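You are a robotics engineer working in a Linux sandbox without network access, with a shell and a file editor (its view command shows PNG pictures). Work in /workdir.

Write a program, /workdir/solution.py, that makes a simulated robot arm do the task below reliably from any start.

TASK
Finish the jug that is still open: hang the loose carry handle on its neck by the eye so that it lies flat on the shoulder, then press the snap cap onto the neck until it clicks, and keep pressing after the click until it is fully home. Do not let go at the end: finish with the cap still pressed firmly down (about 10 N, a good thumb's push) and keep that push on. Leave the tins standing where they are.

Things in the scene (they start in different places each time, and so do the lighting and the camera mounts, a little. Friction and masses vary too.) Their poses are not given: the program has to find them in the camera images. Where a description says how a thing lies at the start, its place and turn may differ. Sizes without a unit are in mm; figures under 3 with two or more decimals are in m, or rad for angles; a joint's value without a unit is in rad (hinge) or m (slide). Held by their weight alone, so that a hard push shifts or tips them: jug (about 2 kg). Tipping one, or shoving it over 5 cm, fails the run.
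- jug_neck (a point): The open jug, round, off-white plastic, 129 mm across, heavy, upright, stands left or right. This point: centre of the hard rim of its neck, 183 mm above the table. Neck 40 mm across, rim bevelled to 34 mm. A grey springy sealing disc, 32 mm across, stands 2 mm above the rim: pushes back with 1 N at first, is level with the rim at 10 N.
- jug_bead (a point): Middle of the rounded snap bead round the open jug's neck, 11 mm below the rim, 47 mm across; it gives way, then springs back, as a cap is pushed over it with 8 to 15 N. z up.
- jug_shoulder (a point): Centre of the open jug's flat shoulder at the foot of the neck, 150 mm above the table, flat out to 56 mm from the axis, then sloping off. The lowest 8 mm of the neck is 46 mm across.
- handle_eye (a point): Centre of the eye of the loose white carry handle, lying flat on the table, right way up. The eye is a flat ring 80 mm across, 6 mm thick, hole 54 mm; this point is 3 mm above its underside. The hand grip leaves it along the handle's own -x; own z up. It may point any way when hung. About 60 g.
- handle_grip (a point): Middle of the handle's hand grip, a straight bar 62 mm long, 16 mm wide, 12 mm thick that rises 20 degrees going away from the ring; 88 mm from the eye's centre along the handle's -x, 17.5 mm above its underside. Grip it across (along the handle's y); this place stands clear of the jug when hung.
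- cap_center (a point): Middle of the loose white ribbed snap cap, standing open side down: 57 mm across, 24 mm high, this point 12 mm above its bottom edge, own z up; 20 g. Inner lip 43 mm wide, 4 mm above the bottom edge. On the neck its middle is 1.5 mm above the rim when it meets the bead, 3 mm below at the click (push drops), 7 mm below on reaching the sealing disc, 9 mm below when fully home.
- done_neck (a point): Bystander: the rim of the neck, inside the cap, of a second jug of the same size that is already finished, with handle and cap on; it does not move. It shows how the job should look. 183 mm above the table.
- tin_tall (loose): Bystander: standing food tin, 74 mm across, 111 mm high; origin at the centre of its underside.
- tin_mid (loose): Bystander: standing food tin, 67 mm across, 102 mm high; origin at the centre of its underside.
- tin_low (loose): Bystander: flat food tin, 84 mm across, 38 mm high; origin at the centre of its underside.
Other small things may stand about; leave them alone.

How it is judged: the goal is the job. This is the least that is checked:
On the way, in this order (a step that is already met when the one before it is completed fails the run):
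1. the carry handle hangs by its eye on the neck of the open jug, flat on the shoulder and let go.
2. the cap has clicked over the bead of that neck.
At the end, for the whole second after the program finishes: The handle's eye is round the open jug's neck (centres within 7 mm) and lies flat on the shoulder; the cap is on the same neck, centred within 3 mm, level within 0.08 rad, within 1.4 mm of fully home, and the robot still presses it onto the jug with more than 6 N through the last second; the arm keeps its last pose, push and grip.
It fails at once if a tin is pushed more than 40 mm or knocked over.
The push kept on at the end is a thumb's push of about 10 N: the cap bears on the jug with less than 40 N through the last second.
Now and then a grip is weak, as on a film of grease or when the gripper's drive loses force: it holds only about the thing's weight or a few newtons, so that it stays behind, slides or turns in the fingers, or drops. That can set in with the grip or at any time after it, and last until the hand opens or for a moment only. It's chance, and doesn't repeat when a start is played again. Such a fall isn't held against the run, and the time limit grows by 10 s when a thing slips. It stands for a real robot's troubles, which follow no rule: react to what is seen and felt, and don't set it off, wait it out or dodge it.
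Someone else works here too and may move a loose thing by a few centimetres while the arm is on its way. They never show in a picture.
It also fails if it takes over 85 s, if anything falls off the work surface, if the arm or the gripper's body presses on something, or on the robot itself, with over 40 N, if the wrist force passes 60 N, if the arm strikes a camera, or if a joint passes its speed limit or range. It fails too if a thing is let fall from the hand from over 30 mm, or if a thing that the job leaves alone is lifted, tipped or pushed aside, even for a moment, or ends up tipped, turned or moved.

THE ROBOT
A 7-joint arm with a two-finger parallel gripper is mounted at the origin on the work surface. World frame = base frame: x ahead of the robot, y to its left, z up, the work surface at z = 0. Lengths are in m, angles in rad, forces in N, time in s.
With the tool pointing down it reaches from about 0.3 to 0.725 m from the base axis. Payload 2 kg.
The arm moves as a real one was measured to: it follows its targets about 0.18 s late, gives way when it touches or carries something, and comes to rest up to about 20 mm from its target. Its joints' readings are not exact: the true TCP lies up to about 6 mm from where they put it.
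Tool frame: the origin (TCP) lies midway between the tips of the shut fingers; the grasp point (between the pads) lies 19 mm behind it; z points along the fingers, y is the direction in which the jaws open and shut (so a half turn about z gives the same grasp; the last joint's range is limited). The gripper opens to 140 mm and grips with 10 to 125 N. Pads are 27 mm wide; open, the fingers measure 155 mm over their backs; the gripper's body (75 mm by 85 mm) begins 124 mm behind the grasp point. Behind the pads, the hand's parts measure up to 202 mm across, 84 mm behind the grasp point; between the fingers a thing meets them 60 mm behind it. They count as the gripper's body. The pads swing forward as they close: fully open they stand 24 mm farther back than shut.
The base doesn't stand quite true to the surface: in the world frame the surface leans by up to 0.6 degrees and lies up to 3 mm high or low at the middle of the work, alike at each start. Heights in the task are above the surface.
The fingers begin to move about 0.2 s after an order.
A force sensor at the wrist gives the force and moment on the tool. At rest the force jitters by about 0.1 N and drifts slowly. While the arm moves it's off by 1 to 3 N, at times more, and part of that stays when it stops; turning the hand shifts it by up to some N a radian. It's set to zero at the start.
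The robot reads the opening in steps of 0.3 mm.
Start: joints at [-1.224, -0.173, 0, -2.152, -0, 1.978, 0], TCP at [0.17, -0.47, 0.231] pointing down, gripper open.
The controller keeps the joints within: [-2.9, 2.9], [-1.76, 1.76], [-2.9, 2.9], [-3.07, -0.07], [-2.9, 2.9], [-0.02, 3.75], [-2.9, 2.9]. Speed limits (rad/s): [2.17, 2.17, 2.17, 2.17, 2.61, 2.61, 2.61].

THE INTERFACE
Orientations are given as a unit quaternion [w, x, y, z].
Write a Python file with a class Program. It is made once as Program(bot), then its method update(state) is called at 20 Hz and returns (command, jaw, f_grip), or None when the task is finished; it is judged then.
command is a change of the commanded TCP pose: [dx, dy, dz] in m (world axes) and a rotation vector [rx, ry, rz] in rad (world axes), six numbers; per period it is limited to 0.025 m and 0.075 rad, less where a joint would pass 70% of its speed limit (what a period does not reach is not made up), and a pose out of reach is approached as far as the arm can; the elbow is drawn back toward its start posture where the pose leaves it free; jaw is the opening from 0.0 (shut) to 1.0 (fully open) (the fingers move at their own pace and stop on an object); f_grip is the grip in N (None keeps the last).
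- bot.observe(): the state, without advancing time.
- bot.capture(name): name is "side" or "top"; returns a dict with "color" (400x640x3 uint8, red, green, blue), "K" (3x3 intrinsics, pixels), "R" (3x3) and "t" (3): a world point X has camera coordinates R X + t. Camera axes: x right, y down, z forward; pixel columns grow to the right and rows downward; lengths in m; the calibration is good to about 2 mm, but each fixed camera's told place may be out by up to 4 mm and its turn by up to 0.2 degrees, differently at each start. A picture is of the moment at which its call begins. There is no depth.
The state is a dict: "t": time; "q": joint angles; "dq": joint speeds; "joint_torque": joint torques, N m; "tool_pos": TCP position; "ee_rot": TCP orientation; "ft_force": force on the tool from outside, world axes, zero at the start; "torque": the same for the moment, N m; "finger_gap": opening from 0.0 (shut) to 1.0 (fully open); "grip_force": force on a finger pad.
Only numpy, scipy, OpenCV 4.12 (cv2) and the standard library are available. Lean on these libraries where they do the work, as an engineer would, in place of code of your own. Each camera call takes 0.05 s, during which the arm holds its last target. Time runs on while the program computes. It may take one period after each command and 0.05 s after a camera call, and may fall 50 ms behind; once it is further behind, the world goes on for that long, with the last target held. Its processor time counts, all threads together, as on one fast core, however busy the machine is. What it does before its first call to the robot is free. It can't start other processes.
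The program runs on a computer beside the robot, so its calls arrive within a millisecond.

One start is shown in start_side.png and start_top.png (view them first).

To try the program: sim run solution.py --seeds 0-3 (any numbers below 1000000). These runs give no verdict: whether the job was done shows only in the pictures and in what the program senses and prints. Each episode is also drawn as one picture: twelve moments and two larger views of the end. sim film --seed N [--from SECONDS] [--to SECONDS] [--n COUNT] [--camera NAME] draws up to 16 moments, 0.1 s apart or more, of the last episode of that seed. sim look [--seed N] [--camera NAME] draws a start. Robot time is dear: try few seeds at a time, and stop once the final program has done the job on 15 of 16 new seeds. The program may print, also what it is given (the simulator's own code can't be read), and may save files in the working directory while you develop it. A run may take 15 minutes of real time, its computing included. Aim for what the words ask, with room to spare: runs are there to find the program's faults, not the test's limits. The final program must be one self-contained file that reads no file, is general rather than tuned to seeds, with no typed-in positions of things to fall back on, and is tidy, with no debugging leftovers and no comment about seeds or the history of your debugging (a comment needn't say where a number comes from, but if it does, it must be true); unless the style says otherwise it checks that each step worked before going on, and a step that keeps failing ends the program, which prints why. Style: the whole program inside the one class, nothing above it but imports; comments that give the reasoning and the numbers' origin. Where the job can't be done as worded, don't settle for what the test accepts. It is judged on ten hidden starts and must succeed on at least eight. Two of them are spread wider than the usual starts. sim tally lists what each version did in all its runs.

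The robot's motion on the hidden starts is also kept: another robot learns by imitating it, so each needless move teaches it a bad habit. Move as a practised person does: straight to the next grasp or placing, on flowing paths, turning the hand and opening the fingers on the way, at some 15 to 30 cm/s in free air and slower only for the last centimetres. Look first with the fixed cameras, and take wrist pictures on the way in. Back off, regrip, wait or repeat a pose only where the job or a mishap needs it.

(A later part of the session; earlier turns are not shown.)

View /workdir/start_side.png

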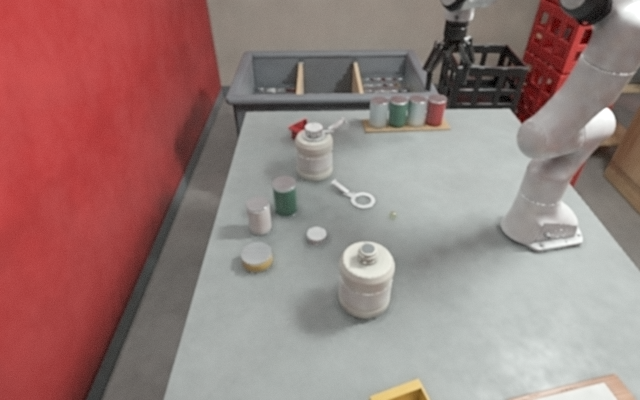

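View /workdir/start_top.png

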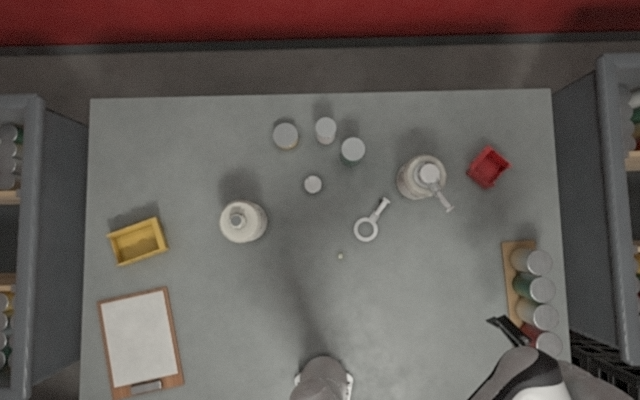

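```bash
cd /workdir; cat > v3.py <<'E'
import pickle,numpy as np
from scipy.spatial.transform import Rotation as Rot
np.set_printoptions(precision=1,suppress=True,linewidth=200)
for k in(0,1):
    log,pics,info=pickle.load(open('data/e1_%d.pkl'%k,'rb'))
    print(k,[round(p[0]['t'],1) for p in pics])
    for i,(st,c,yaw,jaw) in enumerate(log):
        t=st['t']
        if (k==0 and (t<3.6 and i%4==0 or 12<t<16 and i%3==0 or 18<t<20 and i%2==0 or 33.3<t<45 and i%4==0 or t>67 and i%2==0)) or (k==1 and t>71 and i%2==0):
            R=Rot.from_euler('z',yaw)*Rot.from_euler('x',np.pi)
            print('%.2f'%t,c*1000,st['tool_pos']*1000,(Rot.from_quat(st['ee_rot'],scalar_first=True)*R.inv()).as_rotvec()*1000,st['ft_force'],st['torque']*100,'%.1f %.1f'%(st['finger_gap']*140,st['grip_force']),jaw)
E
python3 v3.py
```

```text
0 [0.0, 5.0, 8.5, 12.0, 20.9, 24.9, 29.4, 32.9, 43.9, 48.4, 52.4, 56.4, 61.5, 65.5, 72.1]
0.00 [ 170.  -470.2  229.5] [ 169.9 -470.2  229.5] [ 3.   1.1 -0.1] [0. 0. 0.] [ 0.5 -1.1  0.3] 139.9 0.0 0.35
0.30 [ 172.7 -468.   229.5] [ 170.  -470.2  229.5] [  3.    1.1 -15.5] [-0.1 -0.1 -0. ] [-0.9 -0.4  0.2] 139.9 0.0 0.35
0.50 [ 184.3 -458.9  229.5] [ 170.5 -470.   229.5] [  3.    1.2 -76.8] [-0.4  0.1  0. ] [-4.1  5.5 -0.8] 92.6 0.0 0.35
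0.70 [ 207.4 -440.7  229.5] [ 179.9 -466.3  229.3] [   2.8    2.7 -155.6] [-0.4 -0.2 -0.6] [-4.   7.9 -1. ] 49.3 0.0 0.35
0.90 [ 241.9 -413.5  229.6] [ 202.8 -453.3  227.2] [   4.8    8.4 -231. ] [-0.1  0.1 -0.1] [-9.5  5.7 -0.9] 49.0 0.0 0.35
1.10 [ 285.4 -379.2  229.7] [ 237.6 -428.5  226.6] [   4.2   11.8 -292. ] [-0.8  0.5 -0.2] [-8.4  4.1  0.8] 49.0 0.0 0.35
1.30 [ 333.7 -341.1  229.7] [ 281.9 -393.7  227.7] [   2.2   10.1 -328.7] [0.6 1.4 1.5] [-5.9  0.9  2.9] 49.0 0.0 0.35
1.50 [ 382.  -303.1  229.8] [ 329.7 -352.9  228.3] [   0.7    9.  -334.8] [ 1.7  2.4 -0.5] [-8.3 -5.   4. ] 49.0 0.0 0.35
1.70 [ 425.4 -268.8  229.9] [ 372.  -308.4  227.8] [  -1.9   11.  -309.3] [ 0.6  3.3 -0.8] [-3.1 -4.5  7. ] 49.0 0.0 0.35
1.90 [ 460.  -241.6  229.9] [ 410.7 -269.9  229.4] [  -7.     8.1 -256.2] [1.5 5.7 1.3] [-0.8 -4.4  9.2] 49.0 0.0 0.35
2.10 [ 483.1 -223.3  230. ] [ 446.4 -240.7  229.7] [  -3.2    2.6 -185.4] [ 1.1  6.  -0.1] [-1.9 -6.2 10.3] 49.0 0.0 0.35
2.30 [ 494.6 -214.3  230. ] [ 473.5 -220.8  228.1] [   5.4   -1.9 -110.5] [1.8 6.4 0.2] [-4.3 -9.5 11.4] 49.0 0.0 0.35
2.50 [ 497.4 -212.1  230. ] [ 489.5 -210.   226.9] [ 11.9  -5.4 -49.8] [1.  6.4 0.1] [-7.2 -7.1  9.6] 49.0 0.0 0.35
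2.70 [ 497.4 -212.1  230. ] [ 495.8 -206.6  226.6] [ 13.1  -7.  -23. ] [0.3 5.9 0.3] [-10.3  -4.4   9.9] 49.0 0.0 0.35
2.90 [ 497.4 -212.1  230. ] [ 496.3 -207.2  227. ] [ 12.9  -7.8 -18.9] [-0.  6. -0.] [-12.5  -2.1   9.7] 49.0 0.0 0.35
3.10 [ 497.4 -212.1  230. ] [ 496.2 -207.7  227.1] [ 12.9  -8.3 -18.5] [-0.1  6.   0.2] [-12.9  -0.4   8.7] 49.0 0.0 0.35
3.30 [ 497.4 -212.1  230. ] [ 496.3 -207.6  227.2] [ 12.9  -8.4 -17.6] [-0.1  5.8  0.1] [-11.7  -0.7   9.3] 49.0 0.0 0.35
3.50 [ 497.9 -214.3  231.4] [ 496.3 -207.5  227.3] [ 13.   -8.6 -17. ] [0.1 6.1 0.1] [-11.8  -0.8  10.8] 49.0 0.0 0.35
12.25 [ 501.9 -216.9   22.6] [ 498.6 -212.7   20.5] [ 17.2   7.2 -11.7] [ 0.2  6.  -0. ] [-12.8  -4.8  10.7] 49.0 0.0 0.35
12.40 [ 501.9 -216.9   21.1] [ 498.6 -212.7   20.5] [ 17.1   7.1 -11.7] [0.2 5.8 0. ] [-11.4  -4.5   8.8] 49.0 0.0 0.35
12.55 [ 501.9 -216.9   19.6] [ 498.6 -212.7   20.5] [ 17.1   7.2 -11.7] [0.1 5.9 0.1] [-12.1  -4.    9.3] 49.0 0.0 0.35
12.70 [ 501.9 -216.9   18.1] [ 498.6 -212.7   20.5] [ 17.    7.2 -11.8] [0.1 5.9 0.3] [-12.7  -5.    9.4] 49.0 0.0 0.35
12.85 [ 501.9 -216.9   16.6] [ 498.3 -212.6   19.9] [ 17.4   8.2 -11.8] [0.3 6.  0.2] [-12.   -5.7  10.4] 49.0 0.0 0.35
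13.00 [ 501.9 -216.9   15.1] [ 497.6 -212.3   18.6] [ 18.3  10.4 -11.8] [0.2 5.6 0.3] [-13.5  -4.8   8.9] 49.0 0.0 0.35
13.15 [ 501.9 -216.9   13.6] [ 497.3 -212.2   17.1] [ 18.8  11.5 -11.8] [0.1 6.  0.3] [-12.1  -5.6   9.1] 49.0 0.0 0.35
13.30 [ 501.9 -216.9   12.1] [ 497.4 -212.3   15.5] [ 18.8  11.7 -11.9] [0.3 6.2 0.3] [-14.8  -5.4   8.7] 49.0 0.0 0.35
13.45 [ 501.9 -216.9   10.6] [ 497.4 -212.3   14. ] [ 18.8  11.8 -11.9] [0.2 5.6 0.2] [-11.7  -6.2   8.9] 49.0 0.0 0.35
13.60 [ 501.9 -216.9    9.1] [ 497.5 -212.3   12.5] [ 18.8  11.8 -11.9] [0.3 5.8 0.2] [-12.6  -6.7   8.3] 49.0 0.0 0.35
13.75 [ 501.9 -216.9    7.6] [ 497.6 -212.4   11. ] [ 18.8  11.8 -11.9] [0.4 5.9 0.2] [-14.3  -7.4   9.2] 49.0 0.0 0.35
13.90 [ 501.9 -216.9    6.1] [ 497.7 -212.4    9.5] [ 18.8  11.8 -11.9] [0.3 6.  0.1] [-13.   -4.5   9.3] 49.0 0.0 0.35
14.05 [ 501.9 -216.9    4.6] [ 497.8 -212.4    8.1] [ 18.8  11.8 -12. ] [0.3 5.8 0.3] [-14.3  -5.   10.9] 49.0 0.0 0.35
14.20 [ 501.9 -216.9    3.1] [ 497.9 -212.5    6.6] [ 18.8  11.8 -12. ] [0.4 6.  0.4] [-12.5  -4.5   8.9] 49.0 0.0 0.35
14.35 [ 501.9 -216.9    1.6] [ 497.9 -212.5    5.1] [ 18.8  11.9 -12. ] [0.1 5.8 0.3] [-12.8  -5.4  10. ] 49.0 0.0 0.35
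14.50 [ 501.9 -216.9    0.1] [ 498.  -212.5    3.6] [ 18.8  11.9 -12. ] [-0.   6.2 -0.3] [-13.3  -5.8   8.6] 49.0 0.0 0.35
14.65 [ 501.9 -216.9   -1.4] [ 498.1 -212.6    2.1] [ 18.7  11.9 -12.1] [0.2 5.8 0.2] [-13.1  -6.9   9. ] 49.0 0.0 0.35
14.80 [ 501.9 -216.9   -2.9] [ 498.1 -212.7    1.1] [ 18.6  11.7 -12.2] [-1.8  7.2  5.8] [14.7 45.9  8.1] 49.0 3.3 0.35
14.95 [ 501.9 -216.9   -4.4] [ 498.1 -212.6    1.1] [ 18.6  11.7 -12.1] [-1.7  6.8  4.5] [13.6 55.2  7.8] 49.0 2.1 0.35
15.10 [ 501.9 -216.9   -5.9] [ 498.2 -212.7    1.1] [ 18.6  11.7 -12.1] [-1.7  6.7  4.7] [12.4 56.9  7.8] 49.0 2.2 0.35
15.25 [ 501.9 -216.9   -7.4] [ 498.2 -212.6    1.1] [ 18.6  11.7 -12.1] [-1.7  6.9  4.8] [ 9.4 56.9  7.9] 49.0 2.4 0.35
15.40 [ 501.9 -216.9   -8.9] [ 498.2 -212.6    1. ] [ 18.6  11.8 -12.1] [-1.7  6.9  5.4] [12.6 59.9  6.2] 49.0 2.6 0.35
15.55 [ 501.9 -216.9  -10.4] [ 498.1 -212.6    1. ] [ 18.5  11.8 -12.1] [-1.9  6.9  6.1] [13.6 61.2  8.4] 49.0 3.0 0.35
15.70 [ 501.9 -216.9  -11.9] [ 498.1 -212.7    1. ] [ 18.5  11.8 -12.1] [-2.2  6.9  6.9] [16.4 69.2  7.8] 49.0 3.4 0.35
15.85 [ 501.9 -216.9  -13.4] [ 498.1 -212.7    1. ] [ 18.5  11.8 -12.1] [-2.5  7.3  8.1] [20.  80.8  6.6] 49.0 3.9 0.35
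18.10 [ 497.1 -212.2    8.1] [ 498.9 -211.1    1.2] [18.  11.6 -8.7] [0.2 5.6 0.5] [-25.3  -2.5  11.4] 49.0 0.2 0.35
18.20 [ 496.3 -212.8   11.5] [ 498.9 -211.2    1.2] [17.9 11.5 -8.7] [0.2 5.7 0.3] [-20.1  -3.7   8.9] 49.0 0.1 0.35
18.30 [ 495.9 -213.    12.7] [ 499.1 -211.2    1.5] [17.7 11.1 -8.6] [ 0.3  6.1 -0.2] [-12.3  -4.7   8.9] 49.0 0.0 0.35
18.40 [ 495.9 -213.    12.7] [ 499.8 -211.6    2.8] [16.7  8.9 -8.8] [ 0.6  5.8 -0.2] [-12.3  -5.7   9. ] 49.0 0.0 0.35
18.50 [ 495.9 -213.    12.7] [ 500.7 -212.2    4.6] [15.2  5.7 -9. ] [-0.1  5.9  0.5] [-11.3  -5.5   9. ] 49.0 0.0 0.35
18.60 [ 495.9 -213.    12.7] [ 501.4 -212.7    6. ] [14.2  3.5 -9.2] [0.  6.  0.2] [-11.1  -4.    9.9] 49.0 0.0 0.35
18.70 [ 495.9 -213.    12.7] [ 501.7 -212.8    6.5] [13.8  2.8 -9.2] [0.3 5.9 0.2] [-11.4  -4.5  10. ] 49.0 0.0 0.35
18.80 [ 495.9 -213.    12.7] [ 501.7 -212.8    6.5] [13.8  2.7 -9.3] [0.3 5.8 0. ] [-12.4  -5.6  10.4] 49.0 0.0 0.35
18.90 [ 495.1 -212.8   12.8] [ 501.7 -212.8    6.5] [13.8  2.7 -9.2] [0.3 5.8 0.1] [-12.1  -5.    9.8] 49.0 0.0 0.35
19.00 [ 492.6 -212.4   13. ] [ 501.7 -212.8    6.5] [13.8  2.7 -9.2] [ 0.3  5.9 -0. ] [-12.3  -4.4  10. ] 49.0 0.0 0.35
19.10 [ 491.7 -212.2   13.1] [ 501.4 -212.8    6.3] [13.9  3.1 -9.4] [ 0.4  6.  -0. ] [-11.8  -7.    9.6] 49.0 0.0 0.35
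19.20 [ 491.7 -212.2   13.1] [ 500.  -212.6    6. ] [14.3  4.5 -9.9] [0.1 5.7 0.1] [-14.3  -3.9  10.3] 49.0 0.0 0.35
19.30 [ 491.7 -212.2   13.1] [ 498.5 -212.3    6. ] [ 14.6   5.7 -10.4] [ 0.2  5.8 -0.2] [-12.7  -2.9   9.1] 49.0 0.0 0.35
19.40 [ 491.7 -212.2   13.1] [ 497.8 -212.1    6.2] [ 14.7   6.  -10.7] [ 0.5  5.8 -0.1] [-11.9  -5.4   9.4] 49.0 0.0 0.35
19.50 [ 491.7 -212.2   13.1] [ 497.5 -212.     6.5] [ 14.6   5.8 -10.6] [0.2 5.9 0.2] [-11.3  -3.3   8.8] 49.0 0.0 0.35
19.60 [ 491.7 -212.2   13.1] [ 497.5 -212.     6.7] [ 14.5   5.6 -10.7] [0.3 5.8 0.1] [-10.8  -5.2   8.6] 49.0 0.0 0.35
19.70 [ 491.7 -212.2   13.1] [ 497.5 -212.     6.7] [ 14.5   5.6 -10.6] [0.3 5.7 0.1] [-11.7  -4.2   9.2] 49.0 0.0 0
19.80 [ 491.7 -212.2   13.1] [ 497.4 -212.     6.7] [ 14.5   5.7 -10.7] [0.4 5.7 0.1] [-12.5  -4.8   8.6] 49.0 0.0 0
19.90 [ 491.7 -212.2   13.1] [ 497.4 -212.     6.7] [ 14.5   5.7 -10.7] [-0.   5.7 -0.3] [-31.6  -8.9   8. ] 39.0 0.6 0
33.40 [ 486.5 -366.7  216.8] [ 488.7 -367.7  209.4] [ -3.3 -12.4 -12.1] [ 1.1  4.  -0.6] [-5.7  7.4  6.4] 14.0 43.0 0
33.60 [ 488.1 -366.7  216.8] [ 489.7 -367.1  210.2] [ -3.5 -13.2 -10.4] [ 1.1  4.1 -0.6] [-5.3  6.3  7.1] 14.0 43.0 0
33.80 [ 489.7 -366.7  216.8] [ 490.6 -366.6  211. ] [ -3.7 -14.   -8.9] [ 1.4  4.1 -0.5] [-6.7  6.9  8. ] 14.0 43.1 0
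34.00 [ 490.5 -366.7  216.8] [ 491.5 -366.   211.8] [ -3.8 -14.8  -7.4] [ 1.3  3.8 -0.3] [-6.1  7.1  5.6] 14.0 43.1 0
34.20 [ 490.5 -366.7  216.8] [ 492.1 -365.6  212.4] [ -4.  -15.5  -6.3] [ 1.2  4.1 -0.5] [-5.8  6.6  6.9] 14.0 43.1 0
34.40 [ 490.5 -366.7  216.8] [ 492.1 -365.7  212.4] [ -3.8 -15.5  -6.3] [ 1.3  4.  -0.6] [-5.7  8.   7.6] 14.0 43.1 0
34.60 [ 488.9 -366.7  216.8] [ 492.1 -365.7  212.3] [ -3.6 -15.4  -6.5] [ 1.4  4.1 -0.4] [-5.9  5.4  7.8] 14.0 43.1 0
34.80 [ 487.3 -366.7  216.8] [ 491.6 -366.2  212.3] [ -3.4 -15.3  -7.5] [ 1.3  3.8 -0.4] [-6.   5.8  7.1] 14.0 43.0 0
35.00 [ 485.7 -366.7  216.8] [ 490.9 -366.9  212.2] [ -3.1 -14.9  -9.2] [ 1.4  3.7 -0.3] [-7.5  6.7  7.9] 14.0 43.0 0
35.20 [ 484.1 -366.7  216.8] [ 490.2 -367.5  212.2] [ -2.8 -14.6 -10.7] [ 1.3  4.  -0.4] [-5.3  7.   7.7] 14.0 43.0 0
35.40 [ 482.5 -366.7  216.8] [ 489.6 -368.2  212.1] [ -2.6 -14.3 -12.1] [ 1.3  4.3 -0.4] [-7.2  7.5  7.8] 14.0 43.0 0
35.60 [ 482.5 -366.7  216.8] [ 489.  -368.8  212.1] [ -2.3 -14.  -13.5] [ 1.3  4.  -0.2] [-7.2  6.8  8. ] 14.0 43.0 0
35.80 [ 482.5 -366.7  216.8] [ 488.8 -368.9  212.1] [ -2.1 -14.  -14. ] [ 1.2  4.2 -0.3] [-5.6  8.   7.3] 14.0 43.0 0
36.00 [ 482.5 -365.9  216.8] [ 488.9 -368.8  212.1] [ -2.  -14.1 -13.7] [ 1.3  4.1 -0.3] [-6.3  6.9  7.7] 14.0 43.0 0
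36.20 [ 482.5 -364.3  216.8] [ 489.1 -368.4  212.1] [ -1.8 -14.1 -13.1] [ 1.   4.  -0.4] [-6.2  8.1  6.8] 14.0 43.0 0
36.40 [ 482.5 -362.7  216.8] [ 489.7 -367.4  212. ] [ -1.3 -14.  -11.2] [ 1.3  3.9 -0.3] [-7.5  7.1  6.6] 14.0 43.0 0
36.60 [ 482.5 -361.1  216.8] [ 490.4 -366.4  212. ] [ -0.8 -13.9  -9.2] [ 1.2  3.9 -0.4] [-7.5  4.9  7.3] 14.0 43.0 0
36.80 [ 482.5 -359.5  216.8] [ 491.  -365.4  212. ] [ -0.4 -13.9  -7.5] [ 1.1  4.  -0.6] [-6.6  5.8  6.8] 14.0 43.0 0
37.00 [ 482.5 -358.7  216.8] [ 491.5 -364.4  211.9] [  0.  -13.8  -5.7] [ 1.2  3.9 -0.3] [-5.8  6.9  6.9] 14.0 43.1 0
37.20 [ 482.5 -358.7  216.8] [ 492.  -363.7  211.9] [  0.4 -13.7  -4.4] [ 1.5  4.  -0.4] [-6.1  6.7  5.9] 14.0 43.1 0
37.40 [ 482.5 -358.7  216.8] [ 492.  -363.7  211.9] [  0.4 -13.7  -4.4] [ 1.4  3.9 -0.3] [-9.1  6.9  6.7] 14.0 43.1 0
37.60 [ 482.5 -360.3  216.8] [ 492.  -363.7  211.9] [  0.3 -13.7  -4.4] [ 1.4  4.  -0.3] [-6.7  6.7  7.5] 14.0 43.1 0
37.80 [ 482.5 -361.9  216.8] [ 491.8 -363.9  211.9] [  0.3 -13.7  -4.8] [ 1.5  4.2 -0.2] [-5.9  5.1  8. ] 14.0 43.1 0
38.00 [ 482.5 -363.5  216.8] [ 491.2 -364.8  211.9] [  0.3 -13.7  -6.5] [ 1.4  4.2 -0.4] [-8.4  5.8  7.8] 14.0 43.0 0
38.20 [ 482.5 -365.1  216.8] [ 490.5 -365.8  211.9] [  0.3 -13.7  -8.6] [ 1.6  4.2 -0.4] [-6.4  7.   7.1] 14.0 43.0 0
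38.40 [ 482.5 -366.7  216.8] [ 489.8 -366.7  211.9] [  0.3 -13.7 -10.4] [ 1.5  4.  -0.4] [-7.7  6.8  6. ] 14.0 43.0 0
38.60 [ 482.5 -366.7  216.8] [ 489.2 -367.5  211.9] [  0.3 -13.7 -12.2] [ 1.4  4.1 -0.4] [-6.6  5.7  6.4] 14.0 43.0 0
38.80 [ 482.5 -366.7  216.8] [ 488.9 -367.8  211.9] [  0.3 -13.7 -12.7] [ 1.5  4.1 -0.1] [-7.3  6.4  6.9] 14.0 43.0 0
39.00 [ 482.5 -366.7  217.6] [ 488.9 -367.8  211.9] [  0.3 -13.7 -12.7] [ 1.6  4.2 -0.2] [-6.8  6.   7.8] 14.0 43.0 0
39.20 [ 482.5 -366.7  219.2] [ 488.9 -367.8  211.9] [  0.3 -13.7 -12.7] [ 1.3  4.1 -0.2] [-5.8  6.1  7. ] 14.0 43.0 0
39.40 [ 482.5 -366.7  220.8] [ 488.9 -367.8  211.9] [  0.3 -13.7 -12.7] [ 1.4  4.2 -0.2] [-7.3  6.3  7.6] 14.0 43.0 0
39.60 [ 482.5 -366.7  222.4] [ 488.9 -367.7  212. ] [  0.5 -13.5 -12.7] [ 1.4  4.  -0.2] [-6.   6.2  7.2] 14.0 43.0 0
39.80 [ 482.5 -366.7  224. ] [ 488.9 -367.7  212.9] [  0.8 -13.1 -12.7] [ 1.4  4.4 -0.2] [-7.5  5.7  6.7] 14.0 43.0 0
40.00 [ 482.5 -366.7  224.8] [ 489.1 -367.9  214.5] [  0.9 -13.  -12.7] [ 1.2  4.1 -0.6] [-6.8  7.5  8. ] 14.0 43.0 0
40.20 [ 482.5 -366.7  224.8] [ 489.3 -368.1  215.6] [  0.7 -13.3 -12.7] [ 1.3  4.3 -0.3] [-7.9  5.8  7.5] 14.0 43.0 0
40.40 [ 482.5 -366.7  224.8] [ 489.2 -368.1  215.7] [  0.7 -13.2 -12.8] [ 1.3  4.  -0.2] [-7.5  7.1  7. ] 14.0 43.0 0
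40.60 [ 482.5 -366.7  223.2] [ 489.2 -368.1  215.7] [  0.8 -13.2 -12.8] [ 1.3  4.1 -0.3] [-7.3  7.2  8. ] 14.0 43.0 0
40.80 [ 482.5 -366.7  221.6] [ 489.2 -368.1  215.7] [  0.8 -13.2 -12.9] [ 1.2  4.1 -0.3] [-7.2  7.6  7.1] 14.0 43.0 0
41.00 [ 482.5 -366.7  220. ] [ 489.2 -368.2  215.6] [  0.8 -13.2 -12.9] [ 1.4  4.2 -0.3] [-6.8  5.6  6.8] 14.0 43.0 0
41.20 [ 482.5 -366.7  218.4] [ 489.2 -368.2  215.7] [  0.7 -13.2 -12.9] [ 1.4  4.2 -0.1] [-6.9  5.9  9.1] 14.0 43.0 0
41.40 [ 482.5 -366.7  216.8] [ 489.1 -368.2  215.6] [  0.8 -13.2 -13. ] [ 1.2  4.1 -0.3] [-7.   5.7  8. ] 14.0 43.0 0
41.60 [ 482.5 -366.7  216.8] [ 489.1 -368.2  215.7] [  0.8 -13.2 -13. ] [ 1.4  4.2 -0.3] [-8.   6.2  6. ] 14.0 43.0 0
41.80 [ 482.5 -366.7  216.8] [ 489.1 -368.2  215.7] [  0.8 -13.2 -13.1] [ 1.2  4.2 -0.2] [-7.   6.9  6.9] 14.0 43.0 0
42.00 [ 482.5 -366.7  214.8] [ 489.1 -368.3  215.7] [  0.8 -13.2 -13.1] [ 1.3  4.1 -0.1] [-6.   5.7  6.8] 14.0 43.0 0
42.20 [ 482.5 -366.7  210.8] [ 488.5 -367.8  214.8] [  1.8 -11.8 -13.1] [ 1.3  3.9 -0. ] [-8.6  4.8  8.5] 14.0 43.0 0
42.40 [ 482.5 -366.7  206.8] [ 486.6 -366.4  211.5] [  5.8  -6.4 -13.2] [ 1.2  3.8 -0. ] [-9.1  6.   8.1] 14.0 43.1 0
42.60 [ 482.5 -366.7  202.8] [ 484.7 -365.   207.5] [ 10.3  -0.4 -13.3] [ 1.3  4.1 -0.2] [-10.2   3.4   6.4] 14.0 43.1 0
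42.80 [ 482.5 -366.7  198.8] [ 483.  -363.8  203.8] [ 14.5   5.3 -13.4] [ 1.6  3.6 -0.4] [-10.    2.6   5.9] 14.0 43.0 0
43.00 [ 482.5 -366.7  194.8] [ 481.8 -362.9  200.2] [ 17.5   9.3 -13.5] [ 1.6  3.6 -0.3] [-11.    0.9   7.2] 14.0 43.0 0
43.20 [ 482.5 -366.7  190.8] [ 481.7 -362.9  196.2] [ 17.6   9.7 -13.6] [ 1.4  4.3 -0.4] [-11.    2.1   7.9] 14.0 43.0 0
43.40 [ 482.5 -366.7  186.8] [ 481.8 -363.   192.2] [ 17.4   9.6 -13.7] [0.8 3.9 0.8] [-10.6  -3.6   8.6] 14.0 43.2 0
43.60 [ 482.5 -366.7  182.8] [ 483.1 -364.   191.2] [ 14.2   5.3 -13.8] [1.1 4.1 1.9] [-10.2  -7.8   7.8] 14.0 43.2 0
43.80 [ 482.5 -366.7  178.8] [ 484.1 -364.9  190. ] [ 11.2   1.4 -13.8] [1.  4.2 3.4] [-10.1 -15.5   7.8] 14.0 43.4 0
44.10 [ 482.5 -366.7  178.8] [ 485.4 -366.   189. ] [  7.7  -3.2 -14. ] [0.7 4.2 4.7] [-11.  -19.2   8. ] 14.0 43.5 0.35
44.30 [ 482.5 -366.7  178.8] [ 483.1 -364.2  184.7] [ 12.5   3.4 -14.1] [1.  4.4 0.2] [-6.2  1.1  7.2] 47.6 0.0 0.35
44.50 [ 482.5 -366.7  178.8] [ 481.8 -363.3  179.8] [ 16.7   9.1 -14.1] [1.5 4.1 0.1] [-12.8  -3.2   8.1] 49.0 0.0 0.35
44.70 [ 482.5 -366.7  178.8] [ 481.8 -363.3  179.5] [ 16.7   9.1 -14.1] [1.4 3.9 0.2] [-10.1  -2.5   7.1] 49.0 0.0 0.35
44.90 [ 482.5 -366.7  178.8] [ 481.9 -363.3  179.5] [ 16.7   9.1 -14.1] [1.5 3.9 0.2] [-10.   -2.3   6.2] 49.0 0.0 0.35
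67.10 [ 568.6 -365.3  193.7] [ 571.8 -366.9  196.9] [10.7 -7.1 10.9] [1.3 4.  0.5] [-9.7 -0.1  7.4] 54.6 40.9 0
67.20 [ 568.6 -365.3  192.5] [ 571.1 -366.5  195.9] [11.9 -5.4 11.2] [1.5 4.2 0.3] [-10.1  -0.    7.1] 54.6 40.9 0
67.30 [ 568.6 -365.3  191.3] [ 570.4 -366.   194.9] [13.  -3.7 11.5] [1.1 4.  0.4] [-10.1   1.8   6.8] 54.6 40.9 0
67.40 [ 568.6 -365.3  190.1] [ 569.8 -365.7  193.9] [14.2 -2.  11.7] [1.5 4.  0.2] [-9.3 -1.2  6.4] 54.6 40.9 0
67.50 [ 568.6 -365.3  188.9] [ 569.2 -365.3  192.8] [15.4 -0.3 11.9] [1.7 4.1 0.2] [-10.2  -1.3   7.8] 54.6 40.9 0
67.60 [ 568.6 -365.3  187.7] [ 568.6 -364.9  191.7] [16.6  1.4 12.1] [1.1 4.2 0.2] [-10.7  -0.6   6.6] 54.6 40.9 0
67.70 [ 568.6 -365.3  186.5] [ 568.3 -364.8  191. ] [17.2  2.4 12.4] [1.3 4.3 1.8] [-12.   -1.2   7.3] 54.6 41.0 0
67.80 [ 568.6 -365.3  185.3] [ 568.3 -364.8  191. ] [17.2  2.5 12.8] [1.4 4.2 2. ] [-9.6  2.   5.8] 54.6 41.0 0
67.90 [ 568.6 -365.3  184.1] [ 568.4 -364.8  190.9] [17.2  2.5 13. ] [1.3 4.3 2.3] [-8.9  3.6  8.9] 54.6 41.1 0
68.00 [ 568.6 -365.3  182.9] [ 568.4 -364.8  190.7] [17.1  2.3 13.3] [1.  4.4 3. ] [-3.2 11.2  6.9] 54.6 41.1 0
68.10 [ 568.6 -365.3  181.7] [ 568.5 -365.   190.5] [16.6  1.8 13.5] [1.4 4.2 3.7] [-8.8  8.8  6.3] 54.6 41.2 0
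68.20 [ 568.6 -365.3  180.5] [ 568.9 -365.3  190.3] [15.6  0.7 13.7] [1.3 4.4 4.2] [-8.2 10.3  7.2] 54.6 41.2 0
68.30 [ 568.6 -365.3  179.3] [ 569.2 -365.7  190.1] [14.6 -0.4 13.9] [1.3 4.2 4.4] [-8.2 11.3  6.9] 54.6 41.3 0
68.40 [ 568.6 -365.3  178.1] [ 569.5 -366.   189.9] [13.7 -1.5 14.1] [1.2 4.4 5. ] [-9.4 11.3  6.4] 54.6 41.3 0
68.50 [ 568.6 -365.3  176.9] [ 569.9 -366.3  189.7] [12.8 -2.5 14.3] [1.1 4.5 5.8] [-9.7 12.7  6.2] 54.6 41.3 0
68.60 [ 568.6 -365.3  175.7] [ 570.2 -366.6  189.6] [11.9 -3.5 14.4] [1.  4.4 6.4] [-9.7 13.5  7.6] 54.6 41.4 0
68.70 [ 568.6 -365.3  174.5] [ 570.5 -366.9  189.4] [11.1 -4.5 14.7] [0.8 4.1 6.8] [-10.3  16.3   6.1] 54.6 41.4 0
68.80 [ 568.6 -365.3  173.3] [ 570.8 -367.2  189.2] [10.2 -5.6 14.8] [0.7 4.4 7.6] [-10.5  17.6   6.9] 54.6 41.5 0
68.90 [ 568.6 -365.3  172.1] [ 571.2 -367.5  189. ] [ 9.3 -6.6 15. ] [0.6 4.3 7.9] [-11.2  17.8   6.8] 54.6 41.5 0
69.00 [ 568.6 -365.3  170.9] [ 571.5 -367.8  188.8] [ 8.4 -7.6 15.2] [0.7 4.6 8.5] [-13.   17.7   7.8] 54.6 41.6 0
69.10 [ 568.6 -365.3  169.7] [ 571.8 -368.1  188.7] [ 7.5 -8.7 15.4] [0.5 4.2 9. ] [-10.9  18.5   6.3] 54.6 41.6 0
69.20 [ 568.6 -365.3  168.5] [ 572.1 -368.3  188.5] [ 6.7 -9.6 15.6] [0.5 4.7 9.9] [-8.8 25.2  5.8] 54.6 41.7 0
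69.30 [ 568.6 -365.3  167.3] [ 572.3 -368.5  188.4] [  6.4 -10.1  15.7] [ 0.3  4.7 10.8] [-2.3 34.7  6.3] 54.6 41.7 0
69.40 [ 568.6 -365.3  166.1] [ 572.3 -368.5  188.4] [  6.1 -10.2  15.7] [ 0.   4.7 11.3] [-1.  37.8  4.6] 54.6 41.8 0
69.50 [ 568.6 -365.3  164.9] [ 572.5 -368.6  188.3] [  5.7 -10.7  15.6] [-0.2  5.1 12.1] [ 1.7 43.   5.4] 54.6 41.8 0
69.60 [ 568.6 -365.3  163.7] [ 572.6 -368.7  188.3] [  5.3 -11.   15.5] [-0.4  5.  12.7] [ 5.  49.1  6.2] 54.6 41.9 0
69.70 [ 568.6 -365.3  162.5] [ 572.8 -368.8  188.2] [  4.9 -11.3  15.4] [-0.3  5.2 13.4] [ 9.4 55.   4.2] 54.6 41.9 0
69.80 [ 568.6 -365.3  161.3] [ 573.  -369.   188.1] [  4.3 -12.   15.4] [-0.5  5.4 14.2] [10.2 57.6  6.6] 54.6 42.0 0
69.90 [ 568.6 -365.3  160.1] [ 573.1 -369.   188.1] [  4.1 -12.2  15.2] [-0.8  5.6 15. ] [16.2 67.4  3.9] 54.6 42.1 0
70.00 [ 568.6 -365.3  158.9] [ 573.3 -369.1  188. ] [  3.6 -12.7  15.2] [-0.6  5.6 15.8] [17.2 67.6  5.3] 54.6 42.1 0
70.10 [ 568.6 -365.3  157.7] [ 573.6 -369.3  188. ] [  3.  -13.5  15.2] [-0.7  5.6 16.2] [17.8 69.3  3.9] 54.6 42.1 0
70.20 [ 568.6 -365.3  156.5] [ 573.9 -369.5  187.9] [  2.3 -14.3  15.2] [-1.   6.  16.8] [19.3 73.2  6.1] 54.6 42.2 0
70.30 [ 568.6 -365.3  155.3] [ 574.1 -369.6  187.9] [  1.7 -15.1  15.2] [-1.   5.9 17.6] [21.6 78.6  4.7] 54.6 42.2 0
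70.40 [ 568.6 -365.3  154.1] [ 574.3 -369.7  187.8] [  1.1 -15.8  15.2] [-1.3  5.9 18.1] [25.3 82.7  5.2] 54.6 42.3 0
70.50 [ 568.6 -365.3  152.9] [ 574.3 -369.7  187.8] [  0.7 -16.3  15.2] [-1.2  6.1 18.6] [25.1 84.3  4.4] 54.6 42.3 0
70.60 [ 568.6 -365.3  151.7] [ 574.3 -369.7  187.7] [  0.2 -16.8  15.1] [-1.1  5.9 18.9] [22.3 81.4  4.6] 54.6 42.4 0
70.70 [ 568.6 -365.3  150.5] [ 574.7 -369.9  187.7] [ -0.8 -18.2  15.2] [-1.3  6.1 19.4] [22.6 83.2  5.8] 54.6 42.4 0
70.80 [ 568.6 -365.3  149.3] [ 574.9 -370.1  187.6] [ -1.6 -19.2  15.3] [-1.1  6.1 20.2] [23.1 83.3  5.4] 54.6 42.5 0
70.90 [ 568.6 -365.3  148.1] [ 575.  -370.1  187.5] [ -2.  -19.7  15.3] [-1.6  6.4 20.7] [28.2 92.6  5.9] 54.6 42.5 0
71.00 [ 568.6 -365.3  146.9] [ 575.  -370.1  187.5] [ -2.5 -20.4  15.3] [-1.7  6.4 21.6] [32.1 96.2  4.5] 54.6 42.6 0
71.10 [ 568.6 -365.3  146.3] [ 575.  -370.1  187.5] [ -3.  -20.9  15.3] [-1.7  6.4 22. ] [33.5 98.6  4.3] 54.6 42.6 0
71.20 [ 568.6 -365.3  146.3] [ 575.  -370.1  187.4] [ -3.4 -21.5  15.2] [-1.8  6.5 22.3] [ 35.  100.7   4.5] 54.6 42.6 0
71.30 [ 568.6 -365.3  146.3] [ 575.  -370.1  187.4] [ -3.8 -21.9  15.2] [-1.8  6.5 22.3] [31.8 99.8  5.6] 54.6 42.6 0
71.40 [ 568.6 -365.3  146.3] [ 575.  -370.1  187.4] [ -4.  -22.1  15.3] [-1.8  6.6 22.2] [ 31.3 100.9   5.8] 54.6 42.6 0
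71.50 [ 568.6 -365.3  146.3] [ 575.  -370.1  187.4] [ -4.  -22.2  15.3] [-1.7  6.5 22.4] [32.  98.5  4.7] 54.6 42.6 0
71.60 [ 568.6 -365.3  146.3] [ 575.  -370.1  187.4] [ -4.  -22.2  15.3] [-1.7  6.7 22.4] [32.5 99.3  5.8] 54.6 42.6 0
71.70 [ 568.6 -365.3  146.3] [ 575.  -370.1  187.4] [ -4.1 -22.2  15.3] [-1.6  6.6 22.3] [31.2 99.   5. ] 54.6 42.6 0
71.80 [ 568.6 -365.3  146.3] [ 575.  -370.1  187.4] [ -4.1 -22.3  15.2] [-1.7  6.7 22.3] [31.8 98.8  5.2] 54.6 42.6 0
71.90 [ 568.6 -365.3  146.3] [ 575.  -370.1  187.4] [ -4.1 -22.3  15.3] [-1.7  6.5 22.3] [32.9 98.5  5.2] 54.6 42.6 0
72.00 [ 568.6 -365.3  146.3] [ 575.  -370.1  187.4] [ -4.1 -22.2  15.3] [-1.7  6.6 22.2] [32.1 98.8  6.8] 54.6 42.6 0
1 [0.0, 5.0, 8.5, 12.0, 19.4, 23.4, 27.9, 31.4, 48.0, 52.5, 56.5, 60.5, 65.7, 69.7, 76.0]
71.10 [544.1 367.  191.6] [545.9 361.8 197.3] [-15.5  -4.9   9.2] [-0.6  1.2  0.2] [-19.8   3.2  -0.7] 53.3 39.9 0
71.20 [544.1 367.  190.4] [545.4 361.9 195.5] [-16.7  -2.4   9.2] [-0.5  0.6  3.7] [-58.3  12.2  -0.8] 53.3 40.3 0
71.30 [544.1 367.  189.2] [545.6 361.6 195.4] [-17.2  -2.6   8.8] [-0.9  0.7  3. ] [-50.1  24.1  -2.5] 53.3 40.2 0
71.40 [544.1 367.  188. ] [545.6 361.6 195.4] [-17.5  -2.8   8.9] [-1.1  0.6  3.1] [-50.8  23.4  -0.8] 53.3 40.2 0
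71.50 [544.1 367.  186.8] [545.5 361.6 195.4] [-17.8  -2.9   9. ] [-1.   0.7  3.1] [-49.4  23.1  -1.6] 53.3 40.2 0
71.60 [544.1 367.  185.6] [545.5 361.6 195.4] [-17.9  -3.    8.8] [-0.9  0.7  3.5] [-50.   21.1  -0.8] 53.3 40.2 0
71.70 [544.1 367.  184.4] [545.5 361.6 195.3] [-18.1  -2.9   8.7] [-0.6  0.8  4.1] [-48.1  16.9  -0.7] 53.3 40.3 0
71.80 [544.1 367.  183.2] [545.5 361.6 195.3] [-18.2  -3.    8.6] [-0.7  1.   4.6] [-46.8  13.9  -0.3] 53.3 40.3 0
71.90 [544.1 367.  182. ] [545.5 361.5 195.2] [-18.5  -2.9   8.4] [-0.7  0.9  5.2] [-48.5  14.5  -0.1] 53.3 40.4 0
72.00 [544.1 367.  180.8] [545.5 361.5 195.1] [-18.6  -3.1   8.3] [-0.9  0.8  5.8] [-52.6  21.1  -0.4] 53.3 40.4 0
72.10 [544.1 367.  179.6] [545.6 361.4 195. ] [-18.6  -3.3   8. ] [-0.9  0.6  6.6] [-58.9  25.7  -0.4] 53.3 40.5 0
72.20 [544.1 367.  178.4] [545.7 361.4 194.8] [-18.6  -3.6   7.9] [-1.1  0.4  7.5] [-65.2  31.3  -3.4] 53.3 40.6 0
72.30 [544.1 367.  177.2] [545.8 361.4 194.7] [-18.5  -3.9   7.8] [-1.3  0.2  8.5] [-69.7  39.5  -2. ] 53.3 40.6 0
72.40 [544.1 367.  176. ] [545.9 361.4 194.6] [-18.5  -4.3   7.6] [-1.3  0.4  8.9] [-73.1  42.7  -2.7] 53.3 40.7 0
72.50 [544.1 367.  174.8] [546.  361.4 194.5] [-18.5  -4.7   7.5] [-1.4  0.3  9.5] [-80.2  46.8  -2.8] 53.3 40.7 0
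72.60 [544.1 367.  173.6] [546.2 361.4 194.3] [-18.5  -5.1   7.3] [-1.6  0.1 10.1] [-81.4  53.2  -0.8] 53.3 40.8 0
72.70 [544.1 367.  172.4] [546.3 361.3 194.2] [-18.4  -5.5   7.1] [-1.6 -0.1 10.9] [-88.5  59.1  -1.7] 53.3 40.9 0
72.80 [544.1 367.  171.2] [546.5 361.3 194. ] [-18.3  -6.    7. ] [-1.9 -0.4 11.3] [-92.3  58.1  -0.6] 53.3 40.9 0
72.90 [544.1 367.  170. ] [546.7 361.3 193.8] [-18.1  -6.6   6.9] [-2.  -0.3 11.9] [-96.4  64.9  -1.6] 53.3 41.0 0
73.00 [544.1 367.  168.8] [547.  361.3 193.6] [-18.   -7.2   6.6] [-1.7 -0.5 12.5] [-100.    67.3    0.4] 53.3 41.0 0
73.10 [544.1 367.  167.6] [547.2 361.3 193.3] [-17.7  -7.9   6.4] [-1.3 -0.6 12.5] [-103.    56.9    1.3] 53.3 40.9 0
73.20 [544.1 367.  166.4] [547.6 361.2 192.8] [-17.3  -9.    6.1] [-1.4 -0.6 12.7] [-101.7   53.4    0.4] 53.3 40.9 0
73.30 [544.1 367.  165.2] [548.2 361.1 191.8] [-16.6 -10.5   5.6] [-0.5 -0.3 10.6] [-91.2  27.    1.5] 53.3 40.6 0
73.40 [544.1 367.  164. ] [545.3 360.3 186.8] [-17.7  -3.2   4.4] [0.2 0.2 3.8] [-16.6  -9.1  -1.1] 53.3 40.3 0
73.50 [544.1 367.  162.8] [546.2 361.8 185.2] [-14.3  -6.5   4.7] [-1.2  0.3  9.7] [-53.8  35.9  -1.2] 53.3 41.1 0
73.60 [544.1 367.  161.6] [546.3 361.9 185. ] [-14.1  -6.8   4.8] [-2.2 -0.7 11.9] [-79.6  68.8  -1.6] 53.3 41.3 0
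73.70 [544.1 367.  160.4] [546.3 361.9 185. ] [-14.2  -6.9   4.8] [-2.3 -0.6 12. ] [-81.3  67.6  -0.9] 53.3 41.3 0
73.80 [544.1 367.  159.2] [546.3 361.9 185. ] [-14.2  -6.9   4.8] [-2.4 -0.8 12.6] [-83.8  73.5  -2. ] 53.3 41.4 0
73.90 [544.1 367.  158. ] [546.2 361.9 184.9] [-14.4  -7.    4.9] [-2.7 -1.1 13.5] [-90.7  80.3  -1.5] 53.3 41.5 0
74.00 [544.1 367.  156.8] [546.3 361.9 184.9] [-14.4  -7.1   4.9] [-2.8 -1.2 14.4] [-95.5  88.7  -1.4] 53.3 41.5 0
74.10 [544.1 367.  155.6] [546.3 361.9 184.8] [-14.5  -7.2   5. ] [-3.  -1.3 15.1] [-99.8  96.4  -1.8] 53.3 41.6 0
74.20 [544.1 367.  154.4] [546.3 361.9 184.8] [-14.5  -7.2   4.9] [-3.3 -1.3 16. ] [-106.3  104.7   -1.8] 53.3 41.7 0
74.30 [544.1 367.  153.2] [546.3 361.9 184.8] [-14.5  -7.3   4.8] [-3.6 -1.5 16.7] [-111.4  114.1   -1.1] 53.3 41.8 0
74.40 [544.1 367.  152. ] [546.3 361.9 184.7] [-14.5  -7.2   4.7] [-3.7 -1.8 17.5] [-115.1  121.4   -0.6] 53.3 41.8 0
74.50 [544.1 367.  150.8] [546.3 361.9 184.7] [-14.4  -7.3   4.6] [-4.1 -1.8 18.3] [-121.5  129.8   -0.8] 53.3 41.9 0
74.60 [544.1 367.  149.6] [546.3 361.9 184.7] [-14.4  -7.3   4.6] [-4.1 -2.1 19.2] [-128.2  137.3   -0.1] 53.3 42.0 0
74.70 [544.1 367.  148.4] [546.3 361.9 184.7] [-14.4  -7.3   4.5] [-4.4 -2.2 20. ] [-132.6  144.3    0.9] 53.3 42.0 0
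74.80 [544.1 367.  147.2] [546.3 361.9 184.6] [-14.4  -7.3   4.4] [-4.5 -2.3 20.7] [-137.4  154.6    0.2] 53.3 42.1 0
74.90 [544.1 367.  146. ] [546.3 361.9 184.6] [-14.2  -7.5   4.4] [-4.8 -2.5 21.2] [-141.1  158.5    0.4] 53.3 42.2 0
75.00 [544.1 367.  145.4] [546.3 361.9 184.5] [-14.   -7.8   4.3] [-4.9 -2.6 22. ] [-143.8  161.3    1. ] 53.3 42.2 0
75.10 [544.1 367.  145.4] [546.3 361.9 184.5] [-13.7  -8.4   4.2] [-5.  -2.5 22.5] [-145.5  164.4    1.2] 53.3 42.3 0
75.20 [544.1 367.  145.4] [546.3 361.9 184.5] [-13.4  -8.8   4.2] [-4.9 -2.5 22.3] [-145.4  161.6    0. ] 53.3 42.2 0
75.30 [544.1 367.  145.4] [546.3 361.9 184.5] [-13.2  -9.    4.2] [-5.  -2.6 22.4] [-144.7  162.3    0.2] 53.3 42.2 0
75.40 [544.1 367.  145.4] [546.3 361.9 184.5] [-13.2  -9.2   4.2] [-4.9 -2.6 22.3] [-145.2  160.5   -0. ] 53.3 42.2 0
75.50 [544.1 367.  145.4] [546.3 361.9 184.5] [-13.2  -9.2   4.2] [-5.  -2.6 22.3] [-145.1  160.8   -0.2] 53.3 42.2 0
75.60 [544.1 367.  145.4] [546.3 361.9 184.5] [-13.2  -9.2   4.1] [-5.  -2.5 22.3] [-143.5  162.     1.9] 53.3 42.2 0
75.70 [544.1 367.  145.4] [546.3 361.9 184.5] [-13.2  -9.2   4.1] [-5.  -2.5 22.3] [-143.8  162.7    0.8] 53.3 42.2 0
75.80 [544.1 367.  145.4] [546.3 361.9 184.5] [-13.2  -9.2   4.1] [-5.1 -2.6 22.4] [-144.1  162.6    1.7] 53.3 42.2 0
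75.90 [544.1 367.  145.4] [546.2 361.9 184.5] [-13.2  -9.2   4. ] [-5.  -2.7 22.3] [-144.1  161.5    2.2] 53.3 42.2 0
```

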